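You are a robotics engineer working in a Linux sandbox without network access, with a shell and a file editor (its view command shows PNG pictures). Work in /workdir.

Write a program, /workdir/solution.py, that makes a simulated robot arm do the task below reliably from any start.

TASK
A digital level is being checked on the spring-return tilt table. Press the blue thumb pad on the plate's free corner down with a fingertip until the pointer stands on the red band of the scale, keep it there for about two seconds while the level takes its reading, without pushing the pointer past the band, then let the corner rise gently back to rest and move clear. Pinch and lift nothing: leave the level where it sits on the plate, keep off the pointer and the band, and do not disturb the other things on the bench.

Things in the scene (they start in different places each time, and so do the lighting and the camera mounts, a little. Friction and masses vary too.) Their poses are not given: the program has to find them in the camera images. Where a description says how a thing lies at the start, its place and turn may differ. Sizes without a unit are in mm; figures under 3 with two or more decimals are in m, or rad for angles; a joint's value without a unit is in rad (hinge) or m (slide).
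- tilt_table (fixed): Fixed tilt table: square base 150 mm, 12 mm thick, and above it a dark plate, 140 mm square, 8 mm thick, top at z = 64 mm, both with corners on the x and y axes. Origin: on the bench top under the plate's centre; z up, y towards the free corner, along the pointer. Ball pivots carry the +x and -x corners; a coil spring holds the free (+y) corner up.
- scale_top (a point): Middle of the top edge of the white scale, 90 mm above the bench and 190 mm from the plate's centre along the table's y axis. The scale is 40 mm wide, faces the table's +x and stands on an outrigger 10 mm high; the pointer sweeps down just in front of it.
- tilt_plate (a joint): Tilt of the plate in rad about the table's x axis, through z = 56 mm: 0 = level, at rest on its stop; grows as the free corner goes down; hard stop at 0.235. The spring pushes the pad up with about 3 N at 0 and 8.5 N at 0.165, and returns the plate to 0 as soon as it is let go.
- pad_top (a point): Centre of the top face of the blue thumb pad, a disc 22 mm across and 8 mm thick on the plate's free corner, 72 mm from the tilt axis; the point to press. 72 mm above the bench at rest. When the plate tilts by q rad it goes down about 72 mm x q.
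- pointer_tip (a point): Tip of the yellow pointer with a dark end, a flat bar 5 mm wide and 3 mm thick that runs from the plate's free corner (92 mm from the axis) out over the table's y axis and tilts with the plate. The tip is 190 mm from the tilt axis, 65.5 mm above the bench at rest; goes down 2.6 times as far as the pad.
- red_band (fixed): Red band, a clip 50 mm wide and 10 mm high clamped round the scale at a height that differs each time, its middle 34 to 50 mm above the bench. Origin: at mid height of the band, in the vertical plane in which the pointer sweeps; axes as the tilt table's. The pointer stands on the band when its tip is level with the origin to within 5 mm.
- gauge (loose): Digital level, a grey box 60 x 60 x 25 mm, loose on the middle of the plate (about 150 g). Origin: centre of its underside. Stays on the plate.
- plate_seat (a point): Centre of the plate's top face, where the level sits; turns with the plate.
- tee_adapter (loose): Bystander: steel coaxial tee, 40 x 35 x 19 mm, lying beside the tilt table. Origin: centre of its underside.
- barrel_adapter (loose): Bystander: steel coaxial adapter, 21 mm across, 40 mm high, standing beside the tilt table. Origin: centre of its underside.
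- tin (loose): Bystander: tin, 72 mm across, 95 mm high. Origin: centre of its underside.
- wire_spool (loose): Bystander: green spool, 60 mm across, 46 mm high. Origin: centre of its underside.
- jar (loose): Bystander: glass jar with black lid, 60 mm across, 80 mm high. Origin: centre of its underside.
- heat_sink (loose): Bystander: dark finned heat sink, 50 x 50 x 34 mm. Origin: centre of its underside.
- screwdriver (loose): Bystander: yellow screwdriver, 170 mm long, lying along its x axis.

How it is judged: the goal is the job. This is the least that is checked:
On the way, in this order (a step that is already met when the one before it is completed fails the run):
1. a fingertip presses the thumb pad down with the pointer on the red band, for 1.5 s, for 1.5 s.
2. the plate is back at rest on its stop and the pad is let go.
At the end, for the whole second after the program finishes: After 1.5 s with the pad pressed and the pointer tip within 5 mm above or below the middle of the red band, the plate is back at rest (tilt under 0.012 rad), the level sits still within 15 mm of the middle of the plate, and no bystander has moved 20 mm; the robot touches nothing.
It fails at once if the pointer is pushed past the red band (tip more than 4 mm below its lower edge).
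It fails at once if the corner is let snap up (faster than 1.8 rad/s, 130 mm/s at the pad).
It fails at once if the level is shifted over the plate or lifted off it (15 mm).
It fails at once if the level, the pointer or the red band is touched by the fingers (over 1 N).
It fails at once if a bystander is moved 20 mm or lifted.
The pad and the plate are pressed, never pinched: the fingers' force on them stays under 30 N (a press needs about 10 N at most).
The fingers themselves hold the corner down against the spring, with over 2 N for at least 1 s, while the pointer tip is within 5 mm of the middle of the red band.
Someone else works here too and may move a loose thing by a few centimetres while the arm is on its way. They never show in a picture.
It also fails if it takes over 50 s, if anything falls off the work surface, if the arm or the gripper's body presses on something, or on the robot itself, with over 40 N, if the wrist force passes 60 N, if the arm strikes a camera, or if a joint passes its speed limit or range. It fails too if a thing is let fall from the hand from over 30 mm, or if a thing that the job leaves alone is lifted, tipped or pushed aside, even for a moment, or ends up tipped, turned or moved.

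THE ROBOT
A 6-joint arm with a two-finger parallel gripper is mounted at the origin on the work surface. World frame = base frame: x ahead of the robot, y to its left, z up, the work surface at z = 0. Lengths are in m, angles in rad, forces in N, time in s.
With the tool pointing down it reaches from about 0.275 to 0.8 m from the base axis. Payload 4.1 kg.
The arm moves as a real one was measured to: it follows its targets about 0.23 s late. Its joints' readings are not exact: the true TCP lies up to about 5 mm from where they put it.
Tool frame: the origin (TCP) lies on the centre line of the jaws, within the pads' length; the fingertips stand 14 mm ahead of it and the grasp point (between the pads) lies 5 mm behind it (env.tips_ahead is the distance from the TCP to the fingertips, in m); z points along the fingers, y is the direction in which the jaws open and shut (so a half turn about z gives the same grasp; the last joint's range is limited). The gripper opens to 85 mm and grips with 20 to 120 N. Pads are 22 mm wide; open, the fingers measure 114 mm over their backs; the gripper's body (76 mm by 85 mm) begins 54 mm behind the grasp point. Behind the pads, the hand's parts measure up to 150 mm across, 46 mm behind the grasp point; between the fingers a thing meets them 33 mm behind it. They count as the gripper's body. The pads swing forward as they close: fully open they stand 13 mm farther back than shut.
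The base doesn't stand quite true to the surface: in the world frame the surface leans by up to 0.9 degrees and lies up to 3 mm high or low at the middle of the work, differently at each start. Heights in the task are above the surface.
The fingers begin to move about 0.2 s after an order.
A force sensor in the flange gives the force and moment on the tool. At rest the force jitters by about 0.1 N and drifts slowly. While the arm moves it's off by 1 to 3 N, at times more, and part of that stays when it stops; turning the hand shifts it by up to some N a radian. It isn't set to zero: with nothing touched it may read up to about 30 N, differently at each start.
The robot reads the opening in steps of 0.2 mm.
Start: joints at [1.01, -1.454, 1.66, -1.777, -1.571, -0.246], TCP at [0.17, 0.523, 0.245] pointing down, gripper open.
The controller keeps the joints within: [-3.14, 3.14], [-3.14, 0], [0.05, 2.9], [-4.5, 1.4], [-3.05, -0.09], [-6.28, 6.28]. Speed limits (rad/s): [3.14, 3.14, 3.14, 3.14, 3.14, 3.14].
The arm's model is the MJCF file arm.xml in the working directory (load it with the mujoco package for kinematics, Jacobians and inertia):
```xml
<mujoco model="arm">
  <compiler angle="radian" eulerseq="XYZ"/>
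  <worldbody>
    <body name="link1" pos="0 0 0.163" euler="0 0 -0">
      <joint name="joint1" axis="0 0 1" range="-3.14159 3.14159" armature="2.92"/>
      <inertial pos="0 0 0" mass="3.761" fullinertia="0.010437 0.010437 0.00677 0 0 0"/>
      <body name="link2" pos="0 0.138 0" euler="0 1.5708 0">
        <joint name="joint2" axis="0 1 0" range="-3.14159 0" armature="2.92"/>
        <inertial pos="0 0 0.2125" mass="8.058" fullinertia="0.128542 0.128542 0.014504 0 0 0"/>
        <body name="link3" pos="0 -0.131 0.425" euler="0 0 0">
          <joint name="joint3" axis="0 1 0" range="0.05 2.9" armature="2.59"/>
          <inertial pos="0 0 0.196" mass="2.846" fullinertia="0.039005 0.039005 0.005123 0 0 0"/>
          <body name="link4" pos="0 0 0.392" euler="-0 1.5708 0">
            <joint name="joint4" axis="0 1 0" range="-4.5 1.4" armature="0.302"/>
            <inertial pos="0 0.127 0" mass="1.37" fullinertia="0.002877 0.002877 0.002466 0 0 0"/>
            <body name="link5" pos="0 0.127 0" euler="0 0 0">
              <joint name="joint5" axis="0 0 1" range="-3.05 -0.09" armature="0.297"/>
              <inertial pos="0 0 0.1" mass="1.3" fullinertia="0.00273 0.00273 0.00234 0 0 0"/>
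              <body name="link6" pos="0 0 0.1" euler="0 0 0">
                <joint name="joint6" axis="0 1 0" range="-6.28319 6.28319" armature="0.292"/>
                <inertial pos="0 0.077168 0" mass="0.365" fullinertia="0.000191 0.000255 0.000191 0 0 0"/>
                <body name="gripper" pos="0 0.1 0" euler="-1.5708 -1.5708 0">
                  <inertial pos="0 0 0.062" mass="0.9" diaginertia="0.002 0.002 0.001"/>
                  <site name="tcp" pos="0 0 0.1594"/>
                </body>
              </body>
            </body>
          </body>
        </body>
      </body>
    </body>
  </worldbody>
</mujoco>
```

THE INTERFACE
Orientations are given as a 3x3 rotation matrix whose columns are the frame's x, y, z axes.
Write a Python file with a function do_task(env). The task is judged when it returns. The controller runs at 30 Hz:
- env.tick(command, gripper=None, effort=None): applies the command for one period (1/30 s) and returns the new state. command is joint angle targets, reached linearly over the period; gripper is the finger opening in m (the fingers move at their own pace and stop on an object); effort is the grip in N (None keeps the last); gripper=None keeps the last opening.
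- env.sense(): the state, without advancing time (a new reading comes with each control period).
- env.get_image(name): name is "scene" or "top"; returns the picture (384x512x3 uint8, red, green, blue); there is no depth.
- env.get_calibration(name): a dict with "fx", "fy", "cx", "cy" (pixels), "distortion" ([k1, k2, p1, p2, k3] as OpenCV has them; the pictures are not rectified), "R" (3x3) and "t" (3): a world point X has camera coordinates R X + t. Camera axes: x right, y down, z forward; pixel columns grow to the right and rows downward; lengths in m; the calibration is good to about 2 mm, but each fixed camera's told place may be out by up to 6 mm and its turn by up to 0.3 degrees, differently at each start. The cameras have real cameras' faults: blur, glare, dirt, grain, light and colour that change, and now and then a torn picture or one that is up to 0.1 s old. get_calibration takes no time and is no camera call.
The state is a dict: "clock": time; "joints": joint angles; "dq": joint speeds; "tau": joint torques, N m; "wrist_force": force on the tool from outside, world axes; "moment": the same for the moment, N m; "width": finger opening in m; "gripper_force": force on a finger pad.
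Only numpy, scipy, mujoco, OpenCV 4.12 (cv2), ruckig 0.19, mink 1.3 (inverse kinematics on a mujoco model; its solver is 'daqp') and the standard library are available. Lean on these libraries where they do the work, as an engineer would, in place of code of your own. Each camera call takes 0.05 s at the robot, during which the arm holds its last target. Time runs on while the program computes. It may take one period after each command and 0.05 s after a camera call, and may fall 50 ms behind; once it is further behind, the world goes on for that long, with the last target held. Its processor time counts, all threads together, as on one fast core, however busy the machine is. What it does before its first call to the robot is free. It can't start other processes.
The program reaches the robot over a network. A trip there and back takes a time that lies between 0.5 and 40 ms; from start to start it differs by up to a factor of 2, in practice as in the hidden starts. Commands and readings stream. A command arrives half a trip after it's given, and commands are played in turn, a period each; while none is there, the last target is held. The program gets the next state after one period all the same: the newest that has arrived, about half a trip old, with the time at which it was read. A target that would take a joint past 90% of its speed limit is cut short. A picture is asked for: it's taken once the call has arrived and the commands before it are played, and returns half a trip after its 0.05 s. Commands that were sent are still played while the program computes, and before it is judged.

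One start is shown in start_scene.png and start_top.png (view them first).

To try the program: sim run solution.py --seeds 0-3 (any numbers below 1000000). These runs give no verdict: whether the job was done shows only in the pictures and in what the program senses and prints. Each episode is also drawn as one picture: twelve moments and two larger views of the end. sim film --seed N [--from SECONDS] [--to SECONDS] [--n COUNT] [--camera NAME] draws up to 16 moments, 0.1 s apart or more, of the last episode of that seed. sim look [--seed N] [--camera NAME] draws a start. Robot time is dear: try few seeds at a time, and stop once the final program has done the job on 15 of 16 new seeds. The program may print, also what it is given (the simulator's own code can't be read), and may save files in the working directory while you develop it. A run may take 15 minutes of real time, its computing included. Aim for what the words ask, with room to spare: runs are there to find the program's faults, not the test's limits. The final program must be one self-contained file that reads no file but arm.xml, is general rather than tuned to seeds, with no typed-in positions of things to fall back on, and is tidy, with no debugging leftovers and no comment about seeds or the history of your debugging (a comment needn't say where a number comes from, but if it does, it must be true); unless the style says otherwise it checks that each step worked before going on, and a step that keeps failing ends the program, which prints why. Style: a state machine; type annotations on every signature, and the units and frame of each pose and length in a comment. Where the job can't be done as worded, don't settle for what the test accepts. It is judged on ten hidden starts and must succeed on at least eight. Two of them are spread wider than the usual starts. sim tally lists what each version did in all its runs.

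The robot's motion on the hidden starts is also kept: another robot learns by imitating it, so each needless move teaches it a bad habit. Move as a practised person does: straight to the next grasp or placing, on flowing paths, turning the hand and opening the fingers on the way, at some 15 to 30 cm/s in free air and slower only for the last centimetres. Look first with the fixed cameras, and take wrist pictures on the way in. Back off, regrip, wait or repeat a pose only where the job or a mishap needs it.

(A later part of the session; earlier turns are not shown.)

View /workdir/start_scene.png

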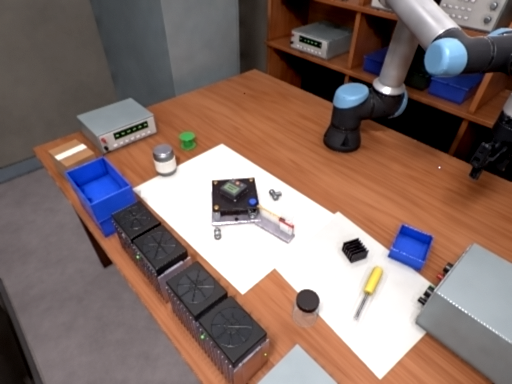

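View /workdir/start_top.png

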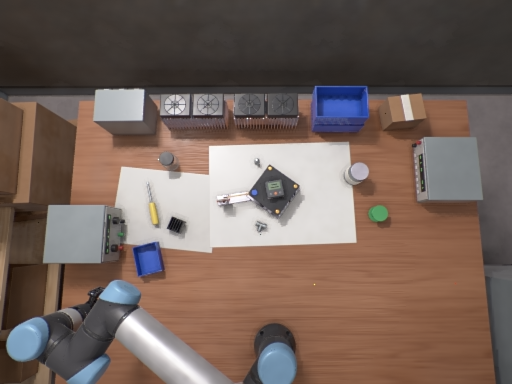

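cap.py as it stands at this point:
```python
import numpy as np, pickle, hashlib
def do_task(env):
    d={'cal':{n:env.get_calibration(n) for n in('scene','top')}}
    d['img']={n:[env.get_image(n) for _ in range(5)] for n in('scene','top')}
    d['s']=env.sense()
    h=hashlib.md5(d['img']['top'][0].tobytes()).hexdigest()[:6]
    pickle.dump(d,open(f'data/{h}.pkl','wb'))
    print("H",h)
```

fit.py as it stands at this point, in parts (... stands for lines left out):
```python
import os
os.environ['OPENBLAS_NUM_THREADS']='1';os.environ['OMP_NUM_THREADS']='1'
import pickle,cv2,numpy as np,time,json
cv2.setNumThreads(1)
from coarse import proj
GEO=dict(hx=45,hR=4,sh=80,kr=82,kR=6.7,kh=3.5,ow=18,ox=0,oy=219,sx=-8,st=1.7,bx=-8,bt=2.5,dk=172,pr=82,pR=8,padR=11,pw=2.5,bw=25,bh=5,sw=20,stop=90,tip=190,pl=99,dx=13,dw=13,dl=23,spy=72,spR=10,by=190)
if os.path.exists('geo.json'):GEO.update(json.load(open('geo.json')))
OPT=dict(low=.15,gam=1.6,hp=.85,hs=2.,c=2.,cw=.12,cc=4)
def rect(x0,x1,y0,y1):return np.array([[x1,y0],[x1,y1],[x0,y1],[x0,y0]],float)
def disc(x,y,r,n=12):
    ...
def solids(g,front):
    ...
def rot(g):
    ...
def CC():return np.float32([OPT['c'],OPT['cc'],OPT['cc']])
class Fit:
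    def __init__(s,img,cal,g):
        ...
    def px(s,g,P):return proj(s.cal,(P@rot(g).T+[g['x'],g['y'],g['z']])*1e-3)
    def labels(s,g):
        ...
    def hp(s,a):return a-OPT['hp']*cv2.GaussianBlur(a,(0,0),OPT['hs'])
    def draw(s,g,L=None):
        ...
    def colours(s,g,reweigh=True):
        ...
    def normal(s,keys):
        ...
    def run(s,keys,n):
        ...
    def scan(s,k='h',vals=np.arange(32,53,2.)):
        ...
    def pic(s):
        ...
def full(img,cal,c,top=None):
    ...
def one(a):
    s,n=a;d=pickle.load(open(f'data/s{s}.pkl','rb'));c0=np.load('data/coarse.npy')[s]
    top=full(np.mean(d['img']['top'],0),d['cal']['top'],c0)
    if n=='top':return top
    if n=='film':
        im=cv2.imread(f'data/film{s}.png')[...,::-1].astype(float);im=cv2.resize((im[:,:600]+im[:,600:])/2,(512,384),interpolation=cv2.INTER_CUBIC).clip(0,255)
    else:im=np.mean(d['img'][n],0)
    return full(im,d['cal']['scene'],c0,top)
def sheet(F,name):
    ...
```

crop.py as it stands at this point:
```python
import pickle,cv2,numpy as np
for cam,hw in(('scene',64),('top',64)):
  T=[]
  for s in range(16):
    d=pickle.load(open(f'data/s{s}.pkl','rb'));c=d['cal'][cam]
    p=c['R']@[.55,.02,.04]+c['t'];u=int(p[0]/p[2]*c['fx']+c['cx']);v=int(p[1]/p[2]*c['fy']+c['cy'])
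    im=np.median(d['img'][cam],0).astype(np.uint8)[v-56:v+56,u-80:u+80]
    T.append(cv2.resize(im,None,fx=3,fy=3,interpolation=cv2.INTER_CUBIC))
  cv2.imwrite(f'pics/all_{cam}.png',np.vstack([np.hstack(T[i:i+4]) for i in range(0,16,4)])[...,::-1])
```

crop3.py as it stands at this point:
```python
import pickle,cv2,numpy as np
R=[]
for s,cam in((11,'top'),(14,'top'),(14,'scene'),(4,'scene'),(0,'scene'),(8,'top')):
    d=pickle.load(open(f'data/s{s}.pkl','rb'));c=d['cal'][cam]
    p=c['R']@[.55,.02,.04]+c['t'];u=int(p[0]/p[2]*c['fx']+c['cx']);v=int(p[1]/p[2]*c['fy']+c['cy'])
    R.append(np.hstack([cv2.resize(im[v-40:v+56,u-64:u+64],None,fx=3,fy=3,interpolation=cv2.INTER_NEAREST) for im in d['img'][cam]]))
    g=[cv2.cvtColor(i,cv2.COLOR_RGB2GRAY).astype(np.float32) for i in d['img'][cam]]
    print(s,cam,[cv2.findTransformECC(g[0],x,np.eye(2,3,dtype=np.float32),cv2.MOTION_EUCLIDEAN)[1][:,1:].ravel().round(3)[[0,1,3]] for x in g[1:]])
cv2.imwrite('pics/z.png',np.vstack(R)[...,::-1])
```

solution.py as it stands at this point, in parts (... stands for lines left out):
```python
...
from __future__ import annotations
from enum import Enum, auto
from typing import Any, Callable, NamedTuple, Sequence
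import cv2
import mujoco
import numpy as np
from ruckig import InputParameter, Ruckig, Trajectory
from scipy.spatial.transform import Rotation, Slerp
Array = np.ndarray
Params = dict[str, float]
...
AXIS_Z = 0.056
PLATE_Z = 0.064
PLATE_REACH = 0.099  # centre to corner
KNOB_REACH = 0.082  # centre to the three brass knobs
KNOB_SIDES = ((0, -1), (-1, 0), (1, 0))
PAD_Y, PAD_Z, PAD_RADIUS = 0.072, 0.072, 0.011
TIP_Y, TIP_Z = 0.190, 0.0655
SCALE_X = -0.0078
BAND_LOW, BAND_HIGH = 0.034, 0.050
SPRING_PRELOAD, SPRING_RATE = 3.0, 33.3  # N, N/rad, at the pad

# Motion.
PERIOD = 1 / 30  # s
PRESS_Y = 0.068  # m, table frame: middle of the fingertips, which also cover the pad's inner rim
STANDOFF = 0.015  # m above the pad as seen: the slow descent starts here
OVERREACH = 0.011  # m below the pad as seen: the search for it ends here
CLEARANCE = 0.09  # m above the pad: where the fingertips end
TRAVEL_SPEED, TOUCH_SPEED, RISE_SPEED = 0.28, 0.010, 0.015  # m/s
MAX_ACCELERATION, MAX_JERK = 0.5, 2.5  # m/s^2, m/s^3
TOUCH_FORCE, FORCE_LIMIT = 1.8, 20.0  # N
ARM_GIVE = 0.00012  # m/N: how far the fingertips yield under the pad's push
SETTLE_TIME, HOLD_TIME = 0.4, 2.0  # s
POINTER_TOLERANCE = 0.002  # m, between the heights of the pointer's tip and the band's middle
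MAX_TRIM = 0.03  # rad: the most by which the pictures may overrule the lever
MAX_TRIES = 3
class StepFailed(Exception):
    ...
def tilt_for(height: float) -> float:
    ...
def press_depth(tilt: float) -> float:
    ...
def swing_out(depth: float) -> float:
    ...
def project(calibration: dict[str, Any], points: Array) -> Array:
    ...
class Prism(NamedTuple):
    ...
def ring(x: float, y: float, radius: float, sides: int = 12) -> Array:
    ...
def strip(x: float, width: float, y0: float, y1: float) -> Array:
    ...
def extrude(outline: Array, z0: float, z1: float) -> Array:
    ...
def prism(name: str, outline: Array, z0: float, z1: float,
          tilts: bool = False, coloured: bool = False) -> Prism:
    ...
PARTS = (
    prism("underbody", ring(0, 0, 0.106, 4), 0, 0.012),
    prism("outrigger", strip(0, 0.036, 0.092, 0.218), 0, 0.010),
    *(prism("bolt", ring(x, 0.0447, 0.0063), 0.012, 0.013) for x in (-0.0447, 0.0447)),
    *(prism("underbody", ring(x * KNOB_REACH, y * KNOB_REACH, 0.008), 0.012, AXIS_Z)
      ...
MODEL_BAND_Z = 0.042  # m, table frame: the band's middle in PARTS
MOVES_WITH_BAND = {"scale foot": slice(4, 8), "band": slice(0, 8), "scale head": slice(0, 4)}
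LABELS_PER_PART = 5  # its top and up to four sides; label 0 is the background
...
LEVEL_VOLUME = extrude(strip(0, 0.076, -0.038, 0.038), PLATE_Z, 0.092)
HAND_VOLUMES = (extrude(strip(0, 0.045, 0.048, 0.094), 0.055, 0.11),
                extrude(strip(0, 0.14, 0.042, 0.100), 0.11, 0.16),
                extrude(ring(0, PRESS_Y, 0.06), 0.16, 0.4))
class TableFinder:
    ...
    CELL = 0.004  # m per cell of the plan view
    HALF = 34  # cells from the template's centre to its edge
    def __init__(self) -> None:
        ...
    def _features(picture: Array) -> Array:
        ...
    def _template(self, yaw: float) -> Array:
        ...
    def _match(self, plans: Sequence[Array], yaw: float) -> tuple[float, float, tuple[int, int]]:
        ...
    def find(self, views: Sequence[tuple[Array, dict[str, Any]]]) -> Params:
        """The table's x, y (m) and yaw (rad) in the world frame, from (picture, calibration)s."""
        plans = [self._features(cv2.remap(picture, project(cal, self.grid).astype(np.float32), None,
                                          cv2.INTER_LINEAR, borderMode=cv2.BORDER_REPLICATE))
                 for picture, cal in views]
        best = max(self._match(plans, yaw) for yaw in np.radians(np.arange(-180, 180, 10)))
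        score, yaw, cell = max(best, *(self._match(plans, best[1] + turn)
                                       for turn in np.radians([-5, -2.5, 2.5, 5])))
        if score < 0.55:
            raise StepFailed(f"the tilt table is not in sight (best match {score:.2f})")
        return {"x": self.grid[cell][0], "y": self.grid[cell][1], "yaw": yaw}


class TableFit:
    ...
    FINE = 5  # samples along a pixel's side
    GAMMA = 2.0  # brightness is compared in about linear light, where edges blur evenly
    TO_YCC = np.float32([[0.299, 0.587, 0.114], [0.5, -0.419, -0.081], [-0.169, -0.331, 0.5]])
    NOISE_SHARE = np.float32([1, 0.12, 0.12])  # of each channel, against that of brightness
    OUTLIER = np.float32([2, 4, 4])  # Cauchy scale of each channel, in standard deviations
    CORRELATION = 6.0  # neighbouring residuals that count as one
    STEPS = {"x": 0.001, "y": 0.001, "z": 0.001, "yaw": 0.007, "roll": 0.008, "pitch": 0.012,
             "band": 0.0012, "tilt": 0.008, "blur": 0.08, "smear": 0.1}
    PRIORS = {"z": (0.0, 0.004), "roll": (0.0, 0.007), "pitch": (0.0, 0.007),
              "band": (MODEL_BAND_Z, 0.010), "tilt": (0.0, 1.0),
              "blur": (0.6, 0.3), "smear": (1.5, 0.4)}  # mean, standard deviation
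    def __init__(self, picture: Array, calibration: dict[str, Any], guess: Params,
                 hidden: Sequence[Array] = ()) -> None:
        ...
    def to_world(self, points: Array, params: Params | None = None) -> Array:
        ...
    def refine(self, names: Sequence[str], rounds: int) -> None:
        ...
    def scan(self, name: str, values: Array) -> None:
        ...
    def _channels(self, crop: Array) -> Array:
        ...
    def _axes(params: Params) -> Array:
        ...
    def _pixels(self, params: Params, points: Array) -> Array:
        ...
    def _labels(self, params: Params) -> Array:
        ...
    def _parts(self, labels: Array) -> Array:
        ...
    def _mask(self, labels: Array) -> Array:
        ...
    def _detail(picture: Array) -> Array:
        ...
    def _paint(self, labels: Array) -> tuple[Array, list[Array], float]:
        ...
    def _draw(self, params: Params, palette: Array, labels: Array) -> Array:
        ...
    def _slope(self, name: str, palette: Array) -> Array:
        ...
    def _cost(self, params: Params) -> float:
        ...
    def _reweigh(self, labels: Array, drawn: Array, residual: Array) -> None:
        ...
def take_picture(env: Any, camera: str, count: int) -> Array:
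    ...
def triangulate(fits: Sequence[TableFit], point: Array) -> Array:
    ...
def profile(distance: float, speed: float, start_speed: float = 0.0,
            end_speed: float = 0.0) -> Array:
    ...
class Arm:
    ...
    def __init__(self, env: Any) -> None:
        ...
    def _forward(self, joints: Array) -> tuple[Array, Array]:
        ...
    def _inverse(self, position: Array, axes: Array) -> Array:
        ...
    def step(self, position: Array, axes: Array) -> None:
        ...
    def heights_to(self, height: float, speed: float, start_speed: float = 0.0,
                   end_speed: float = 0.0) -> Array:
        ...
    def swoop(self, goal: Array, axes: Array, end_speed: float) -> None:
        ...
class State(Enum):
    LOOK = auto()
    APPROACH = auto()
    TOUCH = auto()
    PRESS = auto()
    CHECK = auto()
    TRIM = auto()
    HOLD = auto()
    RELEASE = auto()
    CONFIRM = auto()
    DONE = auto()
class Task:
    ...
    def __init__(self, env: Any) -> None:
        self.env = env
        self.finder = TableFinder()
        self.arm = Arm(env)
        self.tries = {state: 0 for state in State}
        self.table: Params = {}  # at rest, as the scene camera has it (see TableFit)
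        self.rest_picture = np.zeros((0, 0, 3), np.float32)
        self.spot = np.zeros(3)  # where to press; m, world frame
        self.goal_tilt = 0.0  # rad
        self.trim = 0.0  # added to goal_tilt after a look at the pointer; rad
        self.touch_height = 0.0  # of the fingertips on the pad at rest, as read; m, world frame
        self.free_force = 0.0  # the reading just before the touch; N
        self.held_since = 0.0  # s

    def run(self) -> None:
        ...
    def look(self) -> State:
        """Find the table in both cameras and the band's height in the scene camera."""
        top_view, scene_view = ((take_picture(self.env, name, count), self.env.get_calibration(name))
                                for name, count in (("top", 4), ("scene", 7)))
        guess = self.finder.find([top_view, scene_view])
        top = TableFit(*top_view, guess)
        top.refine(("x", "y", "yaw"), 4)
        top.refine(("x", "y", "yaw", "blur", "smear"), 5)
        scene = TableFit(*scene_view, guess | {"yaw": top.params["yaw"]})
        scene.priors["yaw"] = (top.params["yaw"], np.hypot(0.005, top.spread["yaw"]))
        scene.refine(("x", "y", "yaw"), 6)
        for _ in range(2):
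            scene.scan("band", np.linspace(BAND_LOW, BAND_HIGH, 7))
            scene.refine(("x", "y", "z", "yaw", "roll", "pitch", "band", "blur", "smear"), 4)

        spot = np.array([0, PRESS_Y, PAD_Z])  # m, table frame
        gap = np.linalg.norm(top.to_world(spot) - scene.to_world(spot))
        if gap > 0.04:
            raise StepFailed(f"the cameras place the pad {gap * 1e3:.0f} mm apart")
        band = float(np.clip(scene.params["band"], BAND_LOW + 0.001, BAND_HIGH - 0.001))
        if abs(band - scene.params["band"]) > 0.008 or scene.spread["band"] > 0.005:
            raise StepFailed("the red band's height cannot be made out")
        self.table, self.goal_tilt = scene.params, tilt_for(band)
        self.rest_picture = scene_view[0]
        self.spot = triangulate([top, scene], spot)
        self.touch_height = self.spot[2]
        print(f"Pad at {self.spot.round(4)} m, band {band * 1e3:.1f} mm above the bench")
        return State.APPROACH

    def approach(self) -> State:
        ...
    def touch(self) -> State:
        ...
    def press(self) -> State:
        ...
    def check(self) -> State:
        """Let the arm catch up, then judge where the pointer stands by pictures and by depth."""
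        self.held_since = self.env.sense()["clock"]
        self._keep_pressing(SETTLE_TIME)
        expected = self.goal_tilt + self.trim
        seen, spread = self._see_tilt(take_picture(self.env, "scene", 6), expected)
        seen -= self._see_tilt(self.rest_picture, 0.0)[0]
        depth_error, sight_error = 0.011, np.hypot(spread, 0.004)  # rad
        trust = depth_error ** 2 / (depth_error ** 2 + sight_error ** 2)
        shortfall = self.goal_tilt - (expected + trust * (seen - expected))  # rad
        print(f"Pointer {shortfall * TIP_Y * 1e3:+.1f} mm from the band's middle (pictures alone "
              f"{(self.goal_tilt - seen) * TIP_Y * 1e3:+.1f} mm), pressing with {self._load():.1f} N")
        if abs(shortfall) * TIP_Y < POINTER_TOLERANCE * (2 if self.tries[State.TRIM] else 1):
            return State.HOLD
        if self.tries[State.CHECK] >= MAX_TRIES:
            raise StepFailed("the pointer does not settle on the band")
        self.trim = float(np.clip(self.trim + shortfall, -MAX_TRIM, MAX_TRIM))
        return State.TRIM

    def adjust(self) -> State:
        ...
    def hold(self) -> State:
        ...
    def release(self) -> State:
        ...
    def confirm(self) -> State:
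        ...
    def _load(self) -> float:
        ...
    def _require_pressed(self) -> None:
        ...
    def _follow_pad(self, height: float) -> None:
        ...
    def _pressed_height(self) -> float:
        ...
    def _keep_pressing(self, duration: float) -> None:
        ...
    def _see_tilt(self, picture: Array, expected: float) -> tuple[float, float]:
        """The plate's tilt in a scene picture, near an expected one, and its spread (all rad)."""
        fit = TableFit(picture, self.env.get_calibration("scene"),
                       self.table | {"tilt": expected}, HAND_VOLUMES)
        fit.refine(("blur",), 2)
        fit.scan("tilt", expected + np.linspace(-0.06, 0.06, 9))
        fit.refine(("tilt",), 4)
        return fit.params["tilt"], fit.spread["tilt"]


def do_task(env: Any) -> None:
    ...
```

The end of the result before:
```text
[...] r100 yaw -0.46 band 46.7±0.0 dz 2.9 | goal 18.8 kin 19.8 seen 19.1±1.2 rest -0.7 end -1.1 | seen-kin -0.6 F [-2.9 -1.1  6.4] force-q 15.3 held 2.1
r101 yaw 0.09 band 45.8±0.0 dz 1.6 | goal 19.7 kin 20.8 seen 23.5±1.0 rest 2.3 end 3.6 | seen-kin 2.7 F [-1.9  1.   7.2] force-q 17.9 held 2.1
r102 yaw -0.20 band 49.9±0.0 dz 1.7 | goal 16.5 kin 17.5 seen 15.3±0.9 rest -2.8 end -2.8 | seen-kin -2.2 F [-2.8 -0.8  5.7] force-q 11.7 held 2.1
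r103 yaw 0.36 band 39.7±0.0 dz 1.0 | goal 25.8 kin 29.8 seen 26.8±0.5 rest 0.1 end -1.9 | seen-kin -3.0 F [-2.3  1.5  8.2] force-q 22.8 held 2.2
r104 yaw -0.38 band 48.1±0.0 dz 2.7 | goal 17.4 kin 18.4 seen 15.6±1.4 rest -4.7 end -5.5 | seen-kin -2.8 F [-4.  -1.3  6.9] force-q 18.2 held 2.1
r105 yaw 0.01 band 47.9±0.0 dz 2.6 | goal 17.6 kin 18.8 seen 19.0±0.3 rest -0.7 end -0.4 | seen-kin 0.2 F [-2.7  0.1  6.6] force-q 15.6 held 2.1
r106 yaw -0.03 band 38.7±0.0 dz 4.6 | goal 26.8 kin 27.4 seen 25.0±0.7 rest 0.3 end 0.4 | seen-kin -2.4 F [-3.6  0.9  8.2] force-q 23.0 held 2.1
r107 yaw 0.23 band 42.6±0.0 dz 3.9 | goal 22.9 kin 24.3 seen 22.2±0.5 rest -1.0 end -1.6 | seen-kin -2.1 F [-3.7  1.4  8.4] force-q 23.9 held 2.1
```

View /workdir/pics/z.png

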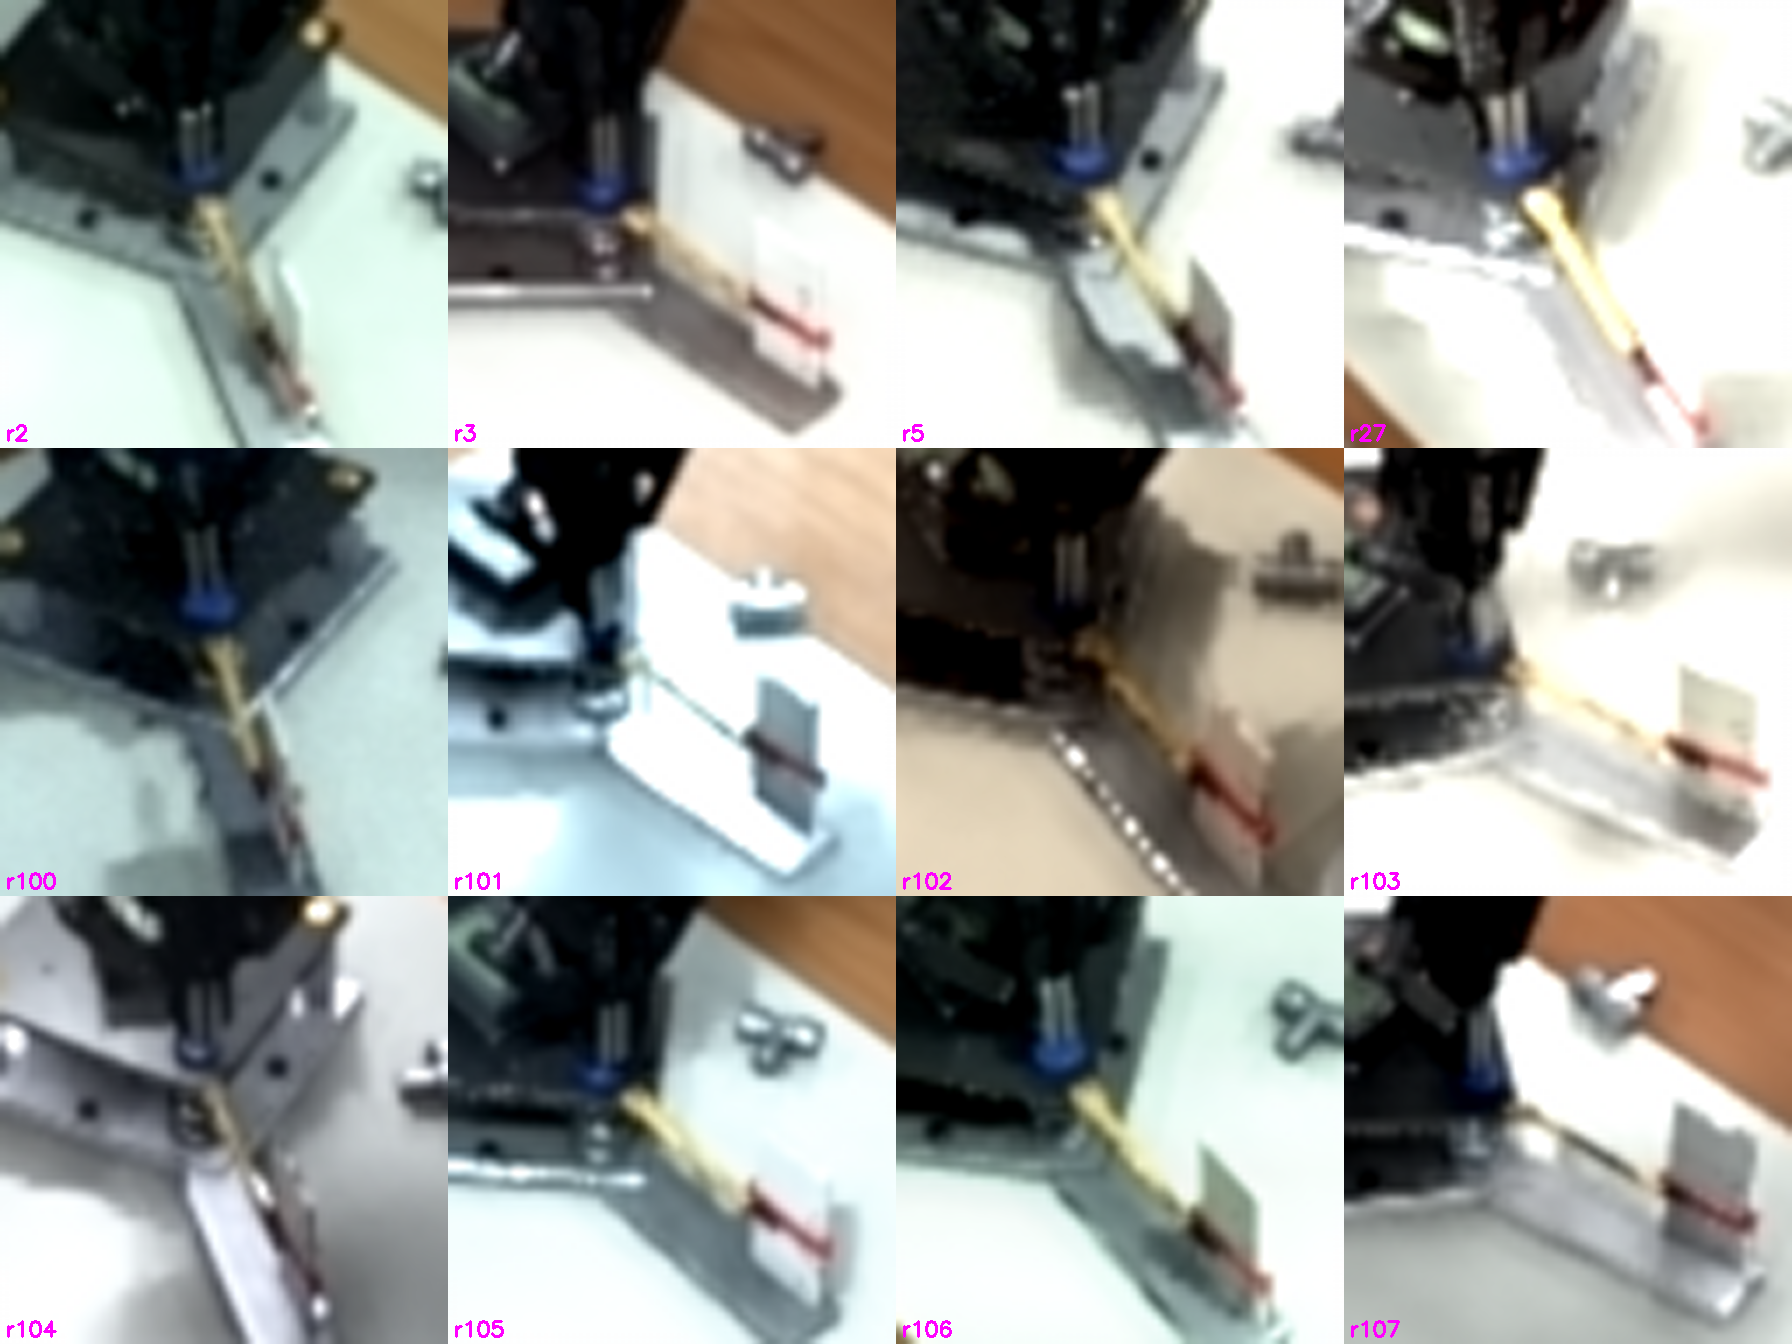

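```bash
cd /workdir; sed -i 's/range(5)/range(7)/' cap.py; sim run cap.py --seeds 200-231 | awk '/^seed/{s=$2; sub(":","",s)} /^    H/{print "mv data/"$2".pkl data/s"s".pkl"}' | sh
for s in $(seq 100 107) $(seq 200 231); do p=$(sim film --seed $s --n 2 --to 0.5| awk '{print $2}'); mv $p data/film$s.png; done
cat > st.py <<'E'
import os
os.environ['OPENBLAS_NUM_THREADS']='1'
import pickle,numpy as np,cv2,io,contextlib,solution as S
from multiprocessing import Pool
cv2.setNumThreads(1)
class E:
    tips_ahead=.014
    def __init__(s,d):s.d=d;s.i=0
    def sense(s):return {'joints':[1.01,-1.454,1.66,-1.777,-1.571,-.246]}
    def get_calibration(s,n):return s.d['cal'][n]
    def get_image(s,n):s.i+=1;l=s.d['img'][n];return l[s.i%len(l)]
def look(d):
    t=S.Task(E(d))
    with contextlib.redirect_stdout(io.StringIO()):t.look()
    return t
def one(s):
    if 100<=s<200:
        d=pickle.load(open(f'data/r{s}.pkl','rb'));d['img']={n:[i[2] for i in d['imgs'] if i[0]==n and i[1]==0] for n in('top','scene')}
    else:d=pickle.load(open(f'data/s{s}.pkl','rb'))
    try:
        t=look(d);im=cv2.imread(f'data/film{s}.png')[...,::-1]
        u=look({**d,'img':{**d['img'],'scene':[cv2.resize(im[:,a:a+600],(512,384),interpolation=2) for a in(0,600)]}})
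    except S.StepFailed as e:print(s,'FAIL',e);return
    f=S.TableFit(t.rest_picture,d['cal']['scene'],t.table);f.refine(('blur',),3)
    L=f._labels(f.params);p=f._draw(f.params,f._paint(L)[0],L);p[...,0]=255*(p[...,0].clip(0,255)/255)**.5;p=(p@np.linalg.inv(f.TO_YCC).T).clip(0,255)
    full=np.zeros_like(t.rest_picture);full[f.corner[1]:f.corner[1]+p.shape[0],f.corner[0]:f.corner[0]+p.shape[1]]=p
    a,b=f._pixels(f.params,np.array([0,.185,.045])).astype(int);pic=np.hstack([cv2.resize(x[b-22:b+22,a-12:a+12],None,fx=10,fy=10,interpolation=0) for x in(t.rest_picture,full)]).astype(np.uint8);cv2.putText(pic,str(s),(5,430),0,.8,(255,0,255),2)
    rest=t._see_tilt(t.rest_picture,0)[0]*190
    f.refine(("x","y","z","yaw","roll","pitch","band","blur","smear"),10)
    return [s,t.table['x']*1e3,t.table['y']*1e3,np.degrees(t.table['yaw']),t.table['band']*1e3,f.spread['band']*1e3,(u.table['band']-t.table['band'])*1e3,(f.params['band']-t.table['band'])*1e3,rest,np.linalg.norm(u.spot-t.spot)*1e3],pic
R=[r for r in Pool(4).map(one,[*range(32),*range(100,108),*range(200,232)]) if r];A=np.array([r[0] for r in R]);np.set_printoptions(precision=1,suppress=True,linewidth=200)
o=np.argsort(-np.linalg.norm(A[:,6:9],axis=1));print('seed x y yaw band sd dfilm dmore rest dspot');print(A[o[:16]]);print(A.mean(0),A.std(0),A.min(0),A.max(0),sep='\n');print(np.sort(A[:,4]))
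cv2.imwrite('pics/z.png',np.vstack([np.hstack([R[i][1] for i in o[j:j+4]]) for j in(0,4,8)])[...,::-1])
E
python st.py
```

View /workdir/pics/z.png

```text
203 FAIL the red band's height cannot be made out
seed x y yaw band sd dfilm dmore rest dspot
[[ 101.   498.2 -149.5    5.4   45.8    0.9    4.1    0.2    2.3    1. ]
 [ 104.   549.1  -57.6  -21.6   48.1    1.5   -0.2    0.3   -4.7    0.6]
 [  12.   551.3   64.7  -18.6   45.8    1.1   -2.     0.2   -2.7    0.9]
 [ 219.   659.7   20.1   28.2   36.7    0.5   -1.2   -0.7   -2.8    0.5]
 [   0.   454.7  -21.1  -28.    43.9    1.4    2.5    0.1   -1.9    0.3]
 [  19.   429.9   14.   -25.1   48.1    1.6   -0.     0.1   -3.     0.6]
 [ 102.   527.2   51.   -11.5   49.9    0.7   -1.     0.2   -2.8    0.8]
 [  10.   631.5 -191.7  -20.2   46.5    1.6    2.3    0.    -1.4    1.9]
 [ 229.   667.1  -85.4  -11.5   45.2    1.1    0.8   -0.1   -2.3    1.3]
 [  17.   512.4 -147.8   -7.5   40.1    0.9    2.3    0.7   -0.6    1.1]
 [   7.   458.6   13.6  -15.6   34.     0.6   -0.8    0.2   -2.2    0.7]
 [   8.   525.3  -35.5   16.2   42.8    0.6   -0.7   -0.1   -2.2    0.3]
 [ 213.   624.3   13.3   -5.9   47.6    0.6   -1.     0.2   -2.     1.1]
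 [  28.   479.7   52.4  -26.7   48.6    1.3   -0.8    0.3   -2.     0.6]
 [ 214.   615.2 -141.6   23.1   50.6    0.9    1.6   -0.2   -1.5    1.3]
 [ 228.   579.5   28.7  -12.4   41.8    0.9   -1.2   -0.5   -1.6    0.7]]
[112.9 568.9 -61.1  -3.2  43.5   0.9   0.3   0.   -0.8   0.9]
[94.8 63.3 73.6 16.4  4.7  0.4  1.   0.3  1.1  0.4]
[   0.   429.9 -209.   -28.    31.6    0.2   -2.    -0.7   -4.7    0.1]
[231.  667.1  64.7  28.4  50.9   1.9   4.1   0.8   2.3   1.9]
[31.6 33.5 33.7 34.  35.  35.9 36.7 36.7 37.3 37.6 37.7 38.7 39.  39.4 39.6 39.7 39.7 40.1 40.2 40.6 40.7 41.5 41.7 41.8 41.8 41.9 42.  42.2 42.3 42.6 42.8 43.5 43.6 43.9 43.9 44.1 44.2 44.4 44.4
 44.6 44.9 45.2 45.8 45.8 46.1 46.3 46.4 46.4 46.5 46.6 46.7 47.3 47.5 47.6 47.7 47.7 47.8 47.9 48.1 48.1 48.1 48.4 48.5 48.6 48.6 49.9 50.2 50.3 50.5 50.6 50.9]
```

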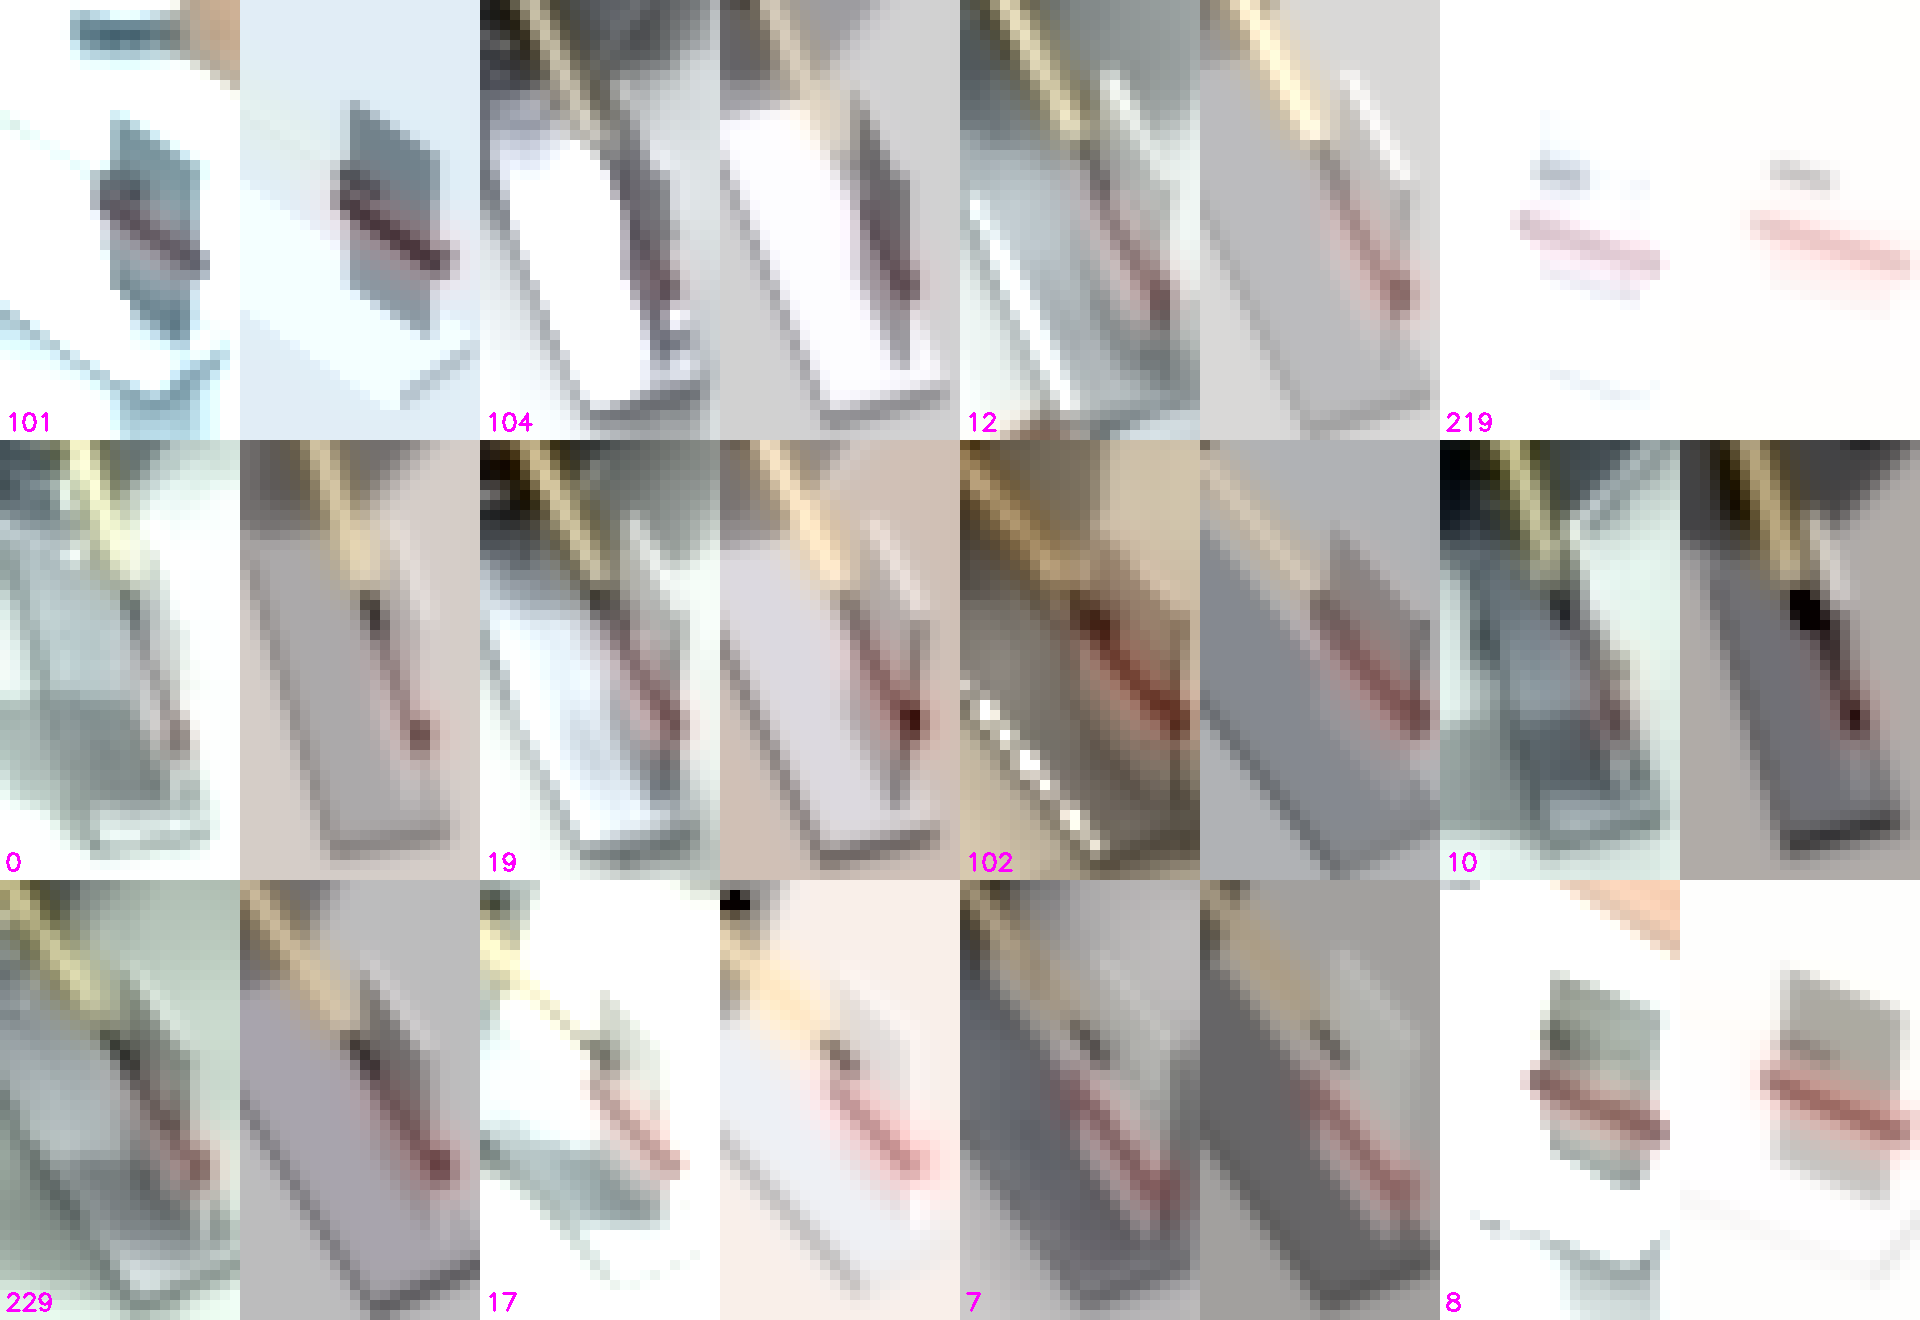

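```bash
cd /workdir; python - <<'E'
import pickle,cv2,numpy as np
d=pickle.load(open('data/s203.pkl','rb'))
a=np.hstack([d['img']['scene'][0],d['img']['scene'][3],d['img']['top'][0]])
f=cv2.resize(cv2.imread('data/film203.png')[:,:600,::-1],(512,384))
m=np.mean(d['img']['scene'],0)
b=np.hstack([cv2.resize(x[150:278,170:341].astype(np.uint8),(512,384),interpolation=2) for x in (m,255*(m/255)**6,f)])
cv2.imwrite('pics/z.png',np.vstack([a,b])[...,::-1])
E
```

View /workdir/pics/z.png

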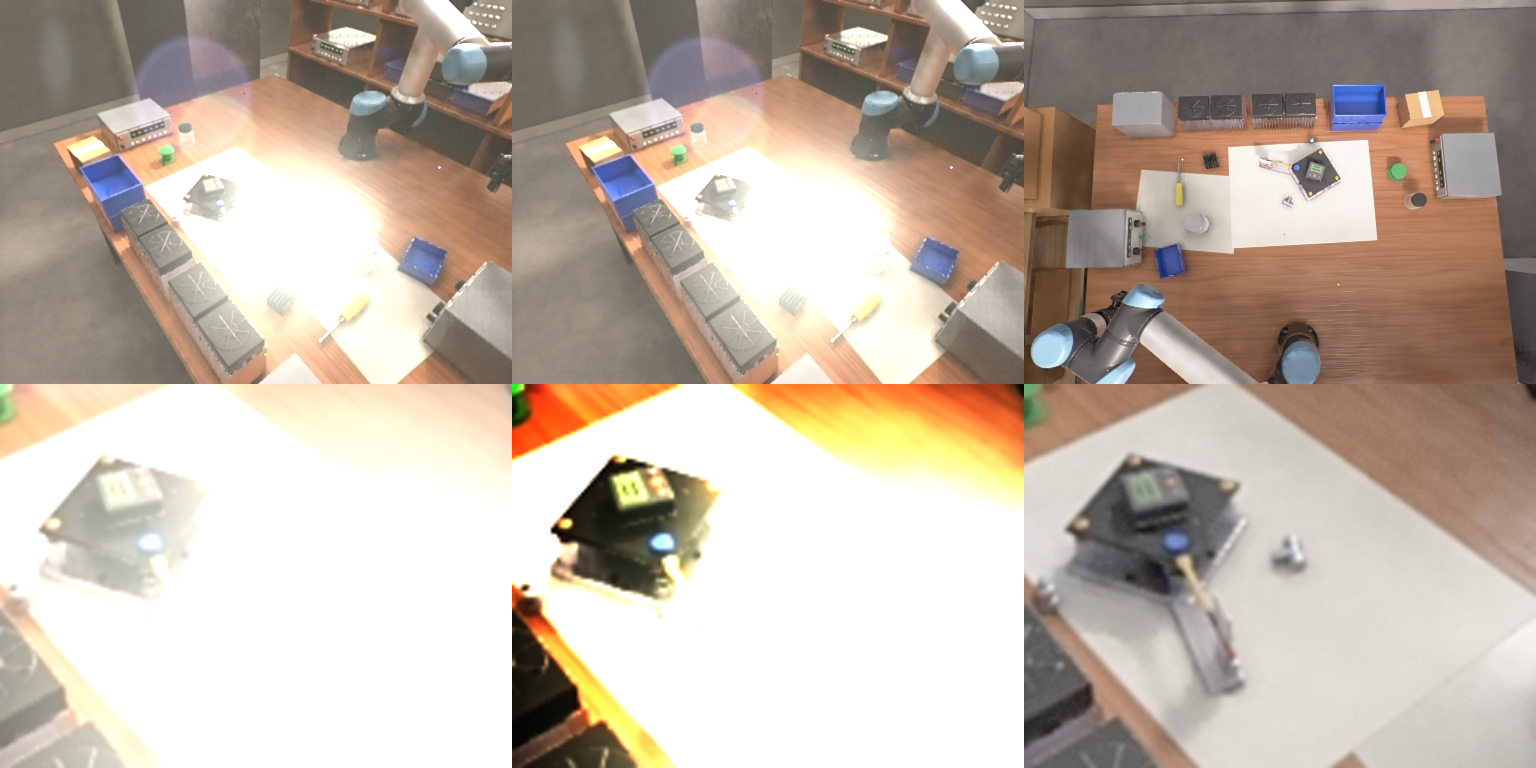

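```bash
cd /workdir; cat > fl.py <<'E'
def do_task(env):
    q=env.sense()['joints'];o=[]
    for i in range(25):
        o.append(int(env.get_image('scene')[228:245,232:243].min()))
        for _ in range(28):env.tick(q)
    print(o)
E
sim run fl.py --seeds 203 | grep '\['
python - <<'E'
t=open('solution.py').read()
def rep(a,b):
    global t
    assert a in t,a
    t=t.replace(a,b)
rep("if score < 0.55","if score < 0.3")
rep('''        gap = np.linalg.norm(top.to_world(spot) - scene.to_world(spot))
''','''        fits = [top, scene] if top.spread["yaw"] < 0.02 else [scene]  # glare may blind a camera
        gap = np.linalg.norm(fits[0].to_world(spot) - scene.to_world(spot))
''')
rep("triangulate([top, scene], spot)","triangulate(fits, spot)")
rep("STANDOFF = 0.015","STANDOFF = 0.016")
rep("        self.rest_picture = np.zeros((0, 0, 3), np.float32)\n","        self.tilt_bias = 0.0  # the tilt that the pictures show for the plate at rest; rad\n")
rep("        self.rest_picture = scene_view[0]\n","        self.tilt_bias, _ = self._see_tilt(scene_view[0], 0.0)\n")
rep("        seen -= self._see_tilt(self.rest_picture, 0.0)[0]\n","")
rep('return fit.params["tilt"], fit','return fit.params["tilt"] - self.tilt_bias, fit')
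open('solution.py','w').write(t)
E
sed -n '1,/^    return t/p' st.py > st2.py; cat >> st2.py <<'E'
def one(s):
    d=pickle.load(open(f'data/s{s}.pkl','rb'));t=look(d);rng=np.random.default_rng(s);o=[]
    c=S.project(d['cal']['top'],t.spot)+rng.normal(0,20,2);v,u=np.mgrid[:384,:512];g=np.exp(-((u-c[0])**2+(v-c[1])**2)/2/60**2)[...,None]
    for amp in(.8,1.05,1.3,3):
        ims=[(255*((i/255)**2.2+amp*g).clip(0,1)**(1/2.2)).astype(np.uint8) for i in d['img']['top']]
        try:w=look({**d,'img':{**d['img'],'top':ims}});o.append('%5.1f/%4.1f'%(np.linalg.norm(w.spot-t.spot)*1e3,(w.table['band']-t.table['band'])*1e3))
        except S.StepFailed as e:o.append(str(e)[4:32])
    return s,o
for r in Pool(4).map(one,range(12,32)):print(r)
E
python st2.py
```

```text
    [253, 253, 253, 253, 252, 254, 253, 254, 252, 252, 254, 249, 253, 252, 253, 255, 253, 253, 253, 254, 253, 253, 254, 253, 253]
(12, ['  0.7/-2.0', '  1.2/ 0.5', '  4.0/-4.5', '  4.0/-3.7'])
(13, ['  0.1/ 0.2', '  0.1/ 0.1', '  0.1/ 0.0', '  4.2/ 0.2'])
(14, ['  0.4/-0.0', '  5.9/ 0.2', '  6.5/ 0.1', '  3.0/ 0.0'])
(15, ['  0.3/ 0.1', '  0.0/ 0.0', '  0.3/ 0.1', '  3.4/-0.2'])
(16, ['  0.1/-0.1', '  3.1/-0.4', ' 13.1/-0.5', ' 13.1/-0.5'])
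(17, ['  1.0/ 1.8', '  7.1/-0.5', '  8.9/ 0.7', '  6.9/-0.8'])
(18, ['  3.1/-0.1', '  2.8/ 0.4', '  6.7/ 0.5', '  6.7/ 0.5'])
(19, ['  0.3/-0.1', '  0.9/ 0.3', "red band's height cannot be ", '  2.8/ 0.2'])
(20, ['  0.2/ 0.0', '  0.7/-0.0', '  2.1/ 0.0', '  2.1/ 0.1'])
(21, ['  0.8/ 0.0', '  2.9/-0.1', '  1.7/ 0.0', '  7.4/-0.2'])
(22, ['  0.3/ 0.1', '  0.5/ 0.1', '  1.1/-0.2', '  9.3/-0.1'])
(23, ['  4.0/-0.1', '  8.1/-0.2', '  4.6/ 0.0', '  4.6/ 0.1'])
(24, ['  0.4/-0.1', '  2.2/ 0.1', '  5.1/-0.1', '  5.2/-0.1'])
(25, ['  0.6/-0.1', 'cameras place the pad 49 mm ', 'cameras place the pad 49 mm ', '  1.5/-0.2'])
(26, ['  0.2/ 0.1', '  0.2/ 0.0', '  0.2/ 0.1', '  1.6/-0.0'])
(27, ['  0.1/-0.1', '  7.8/-3.7', ' 10.0/-0.0', '  4.3/ 0.0'])
(28, ['  0.2/ 0.2', '  0.4/-0.2', '  0.8/ 0.0', "red band's height cannot be "])
(29, ['  0.2/-0.1', '  2.0/-0.2', '  4.7/ 0.2', '  3.7/-0.0'])
(30, ['  0.2/-0.1', '  0.7/-0.0', '399.0/ 8.4', '  4.7/ 0.0'])
(31, ['  0.5/-0.1', '  3.0/-0.2', '  7.7/ 0.1', '  7.7/ 0.2'])
```

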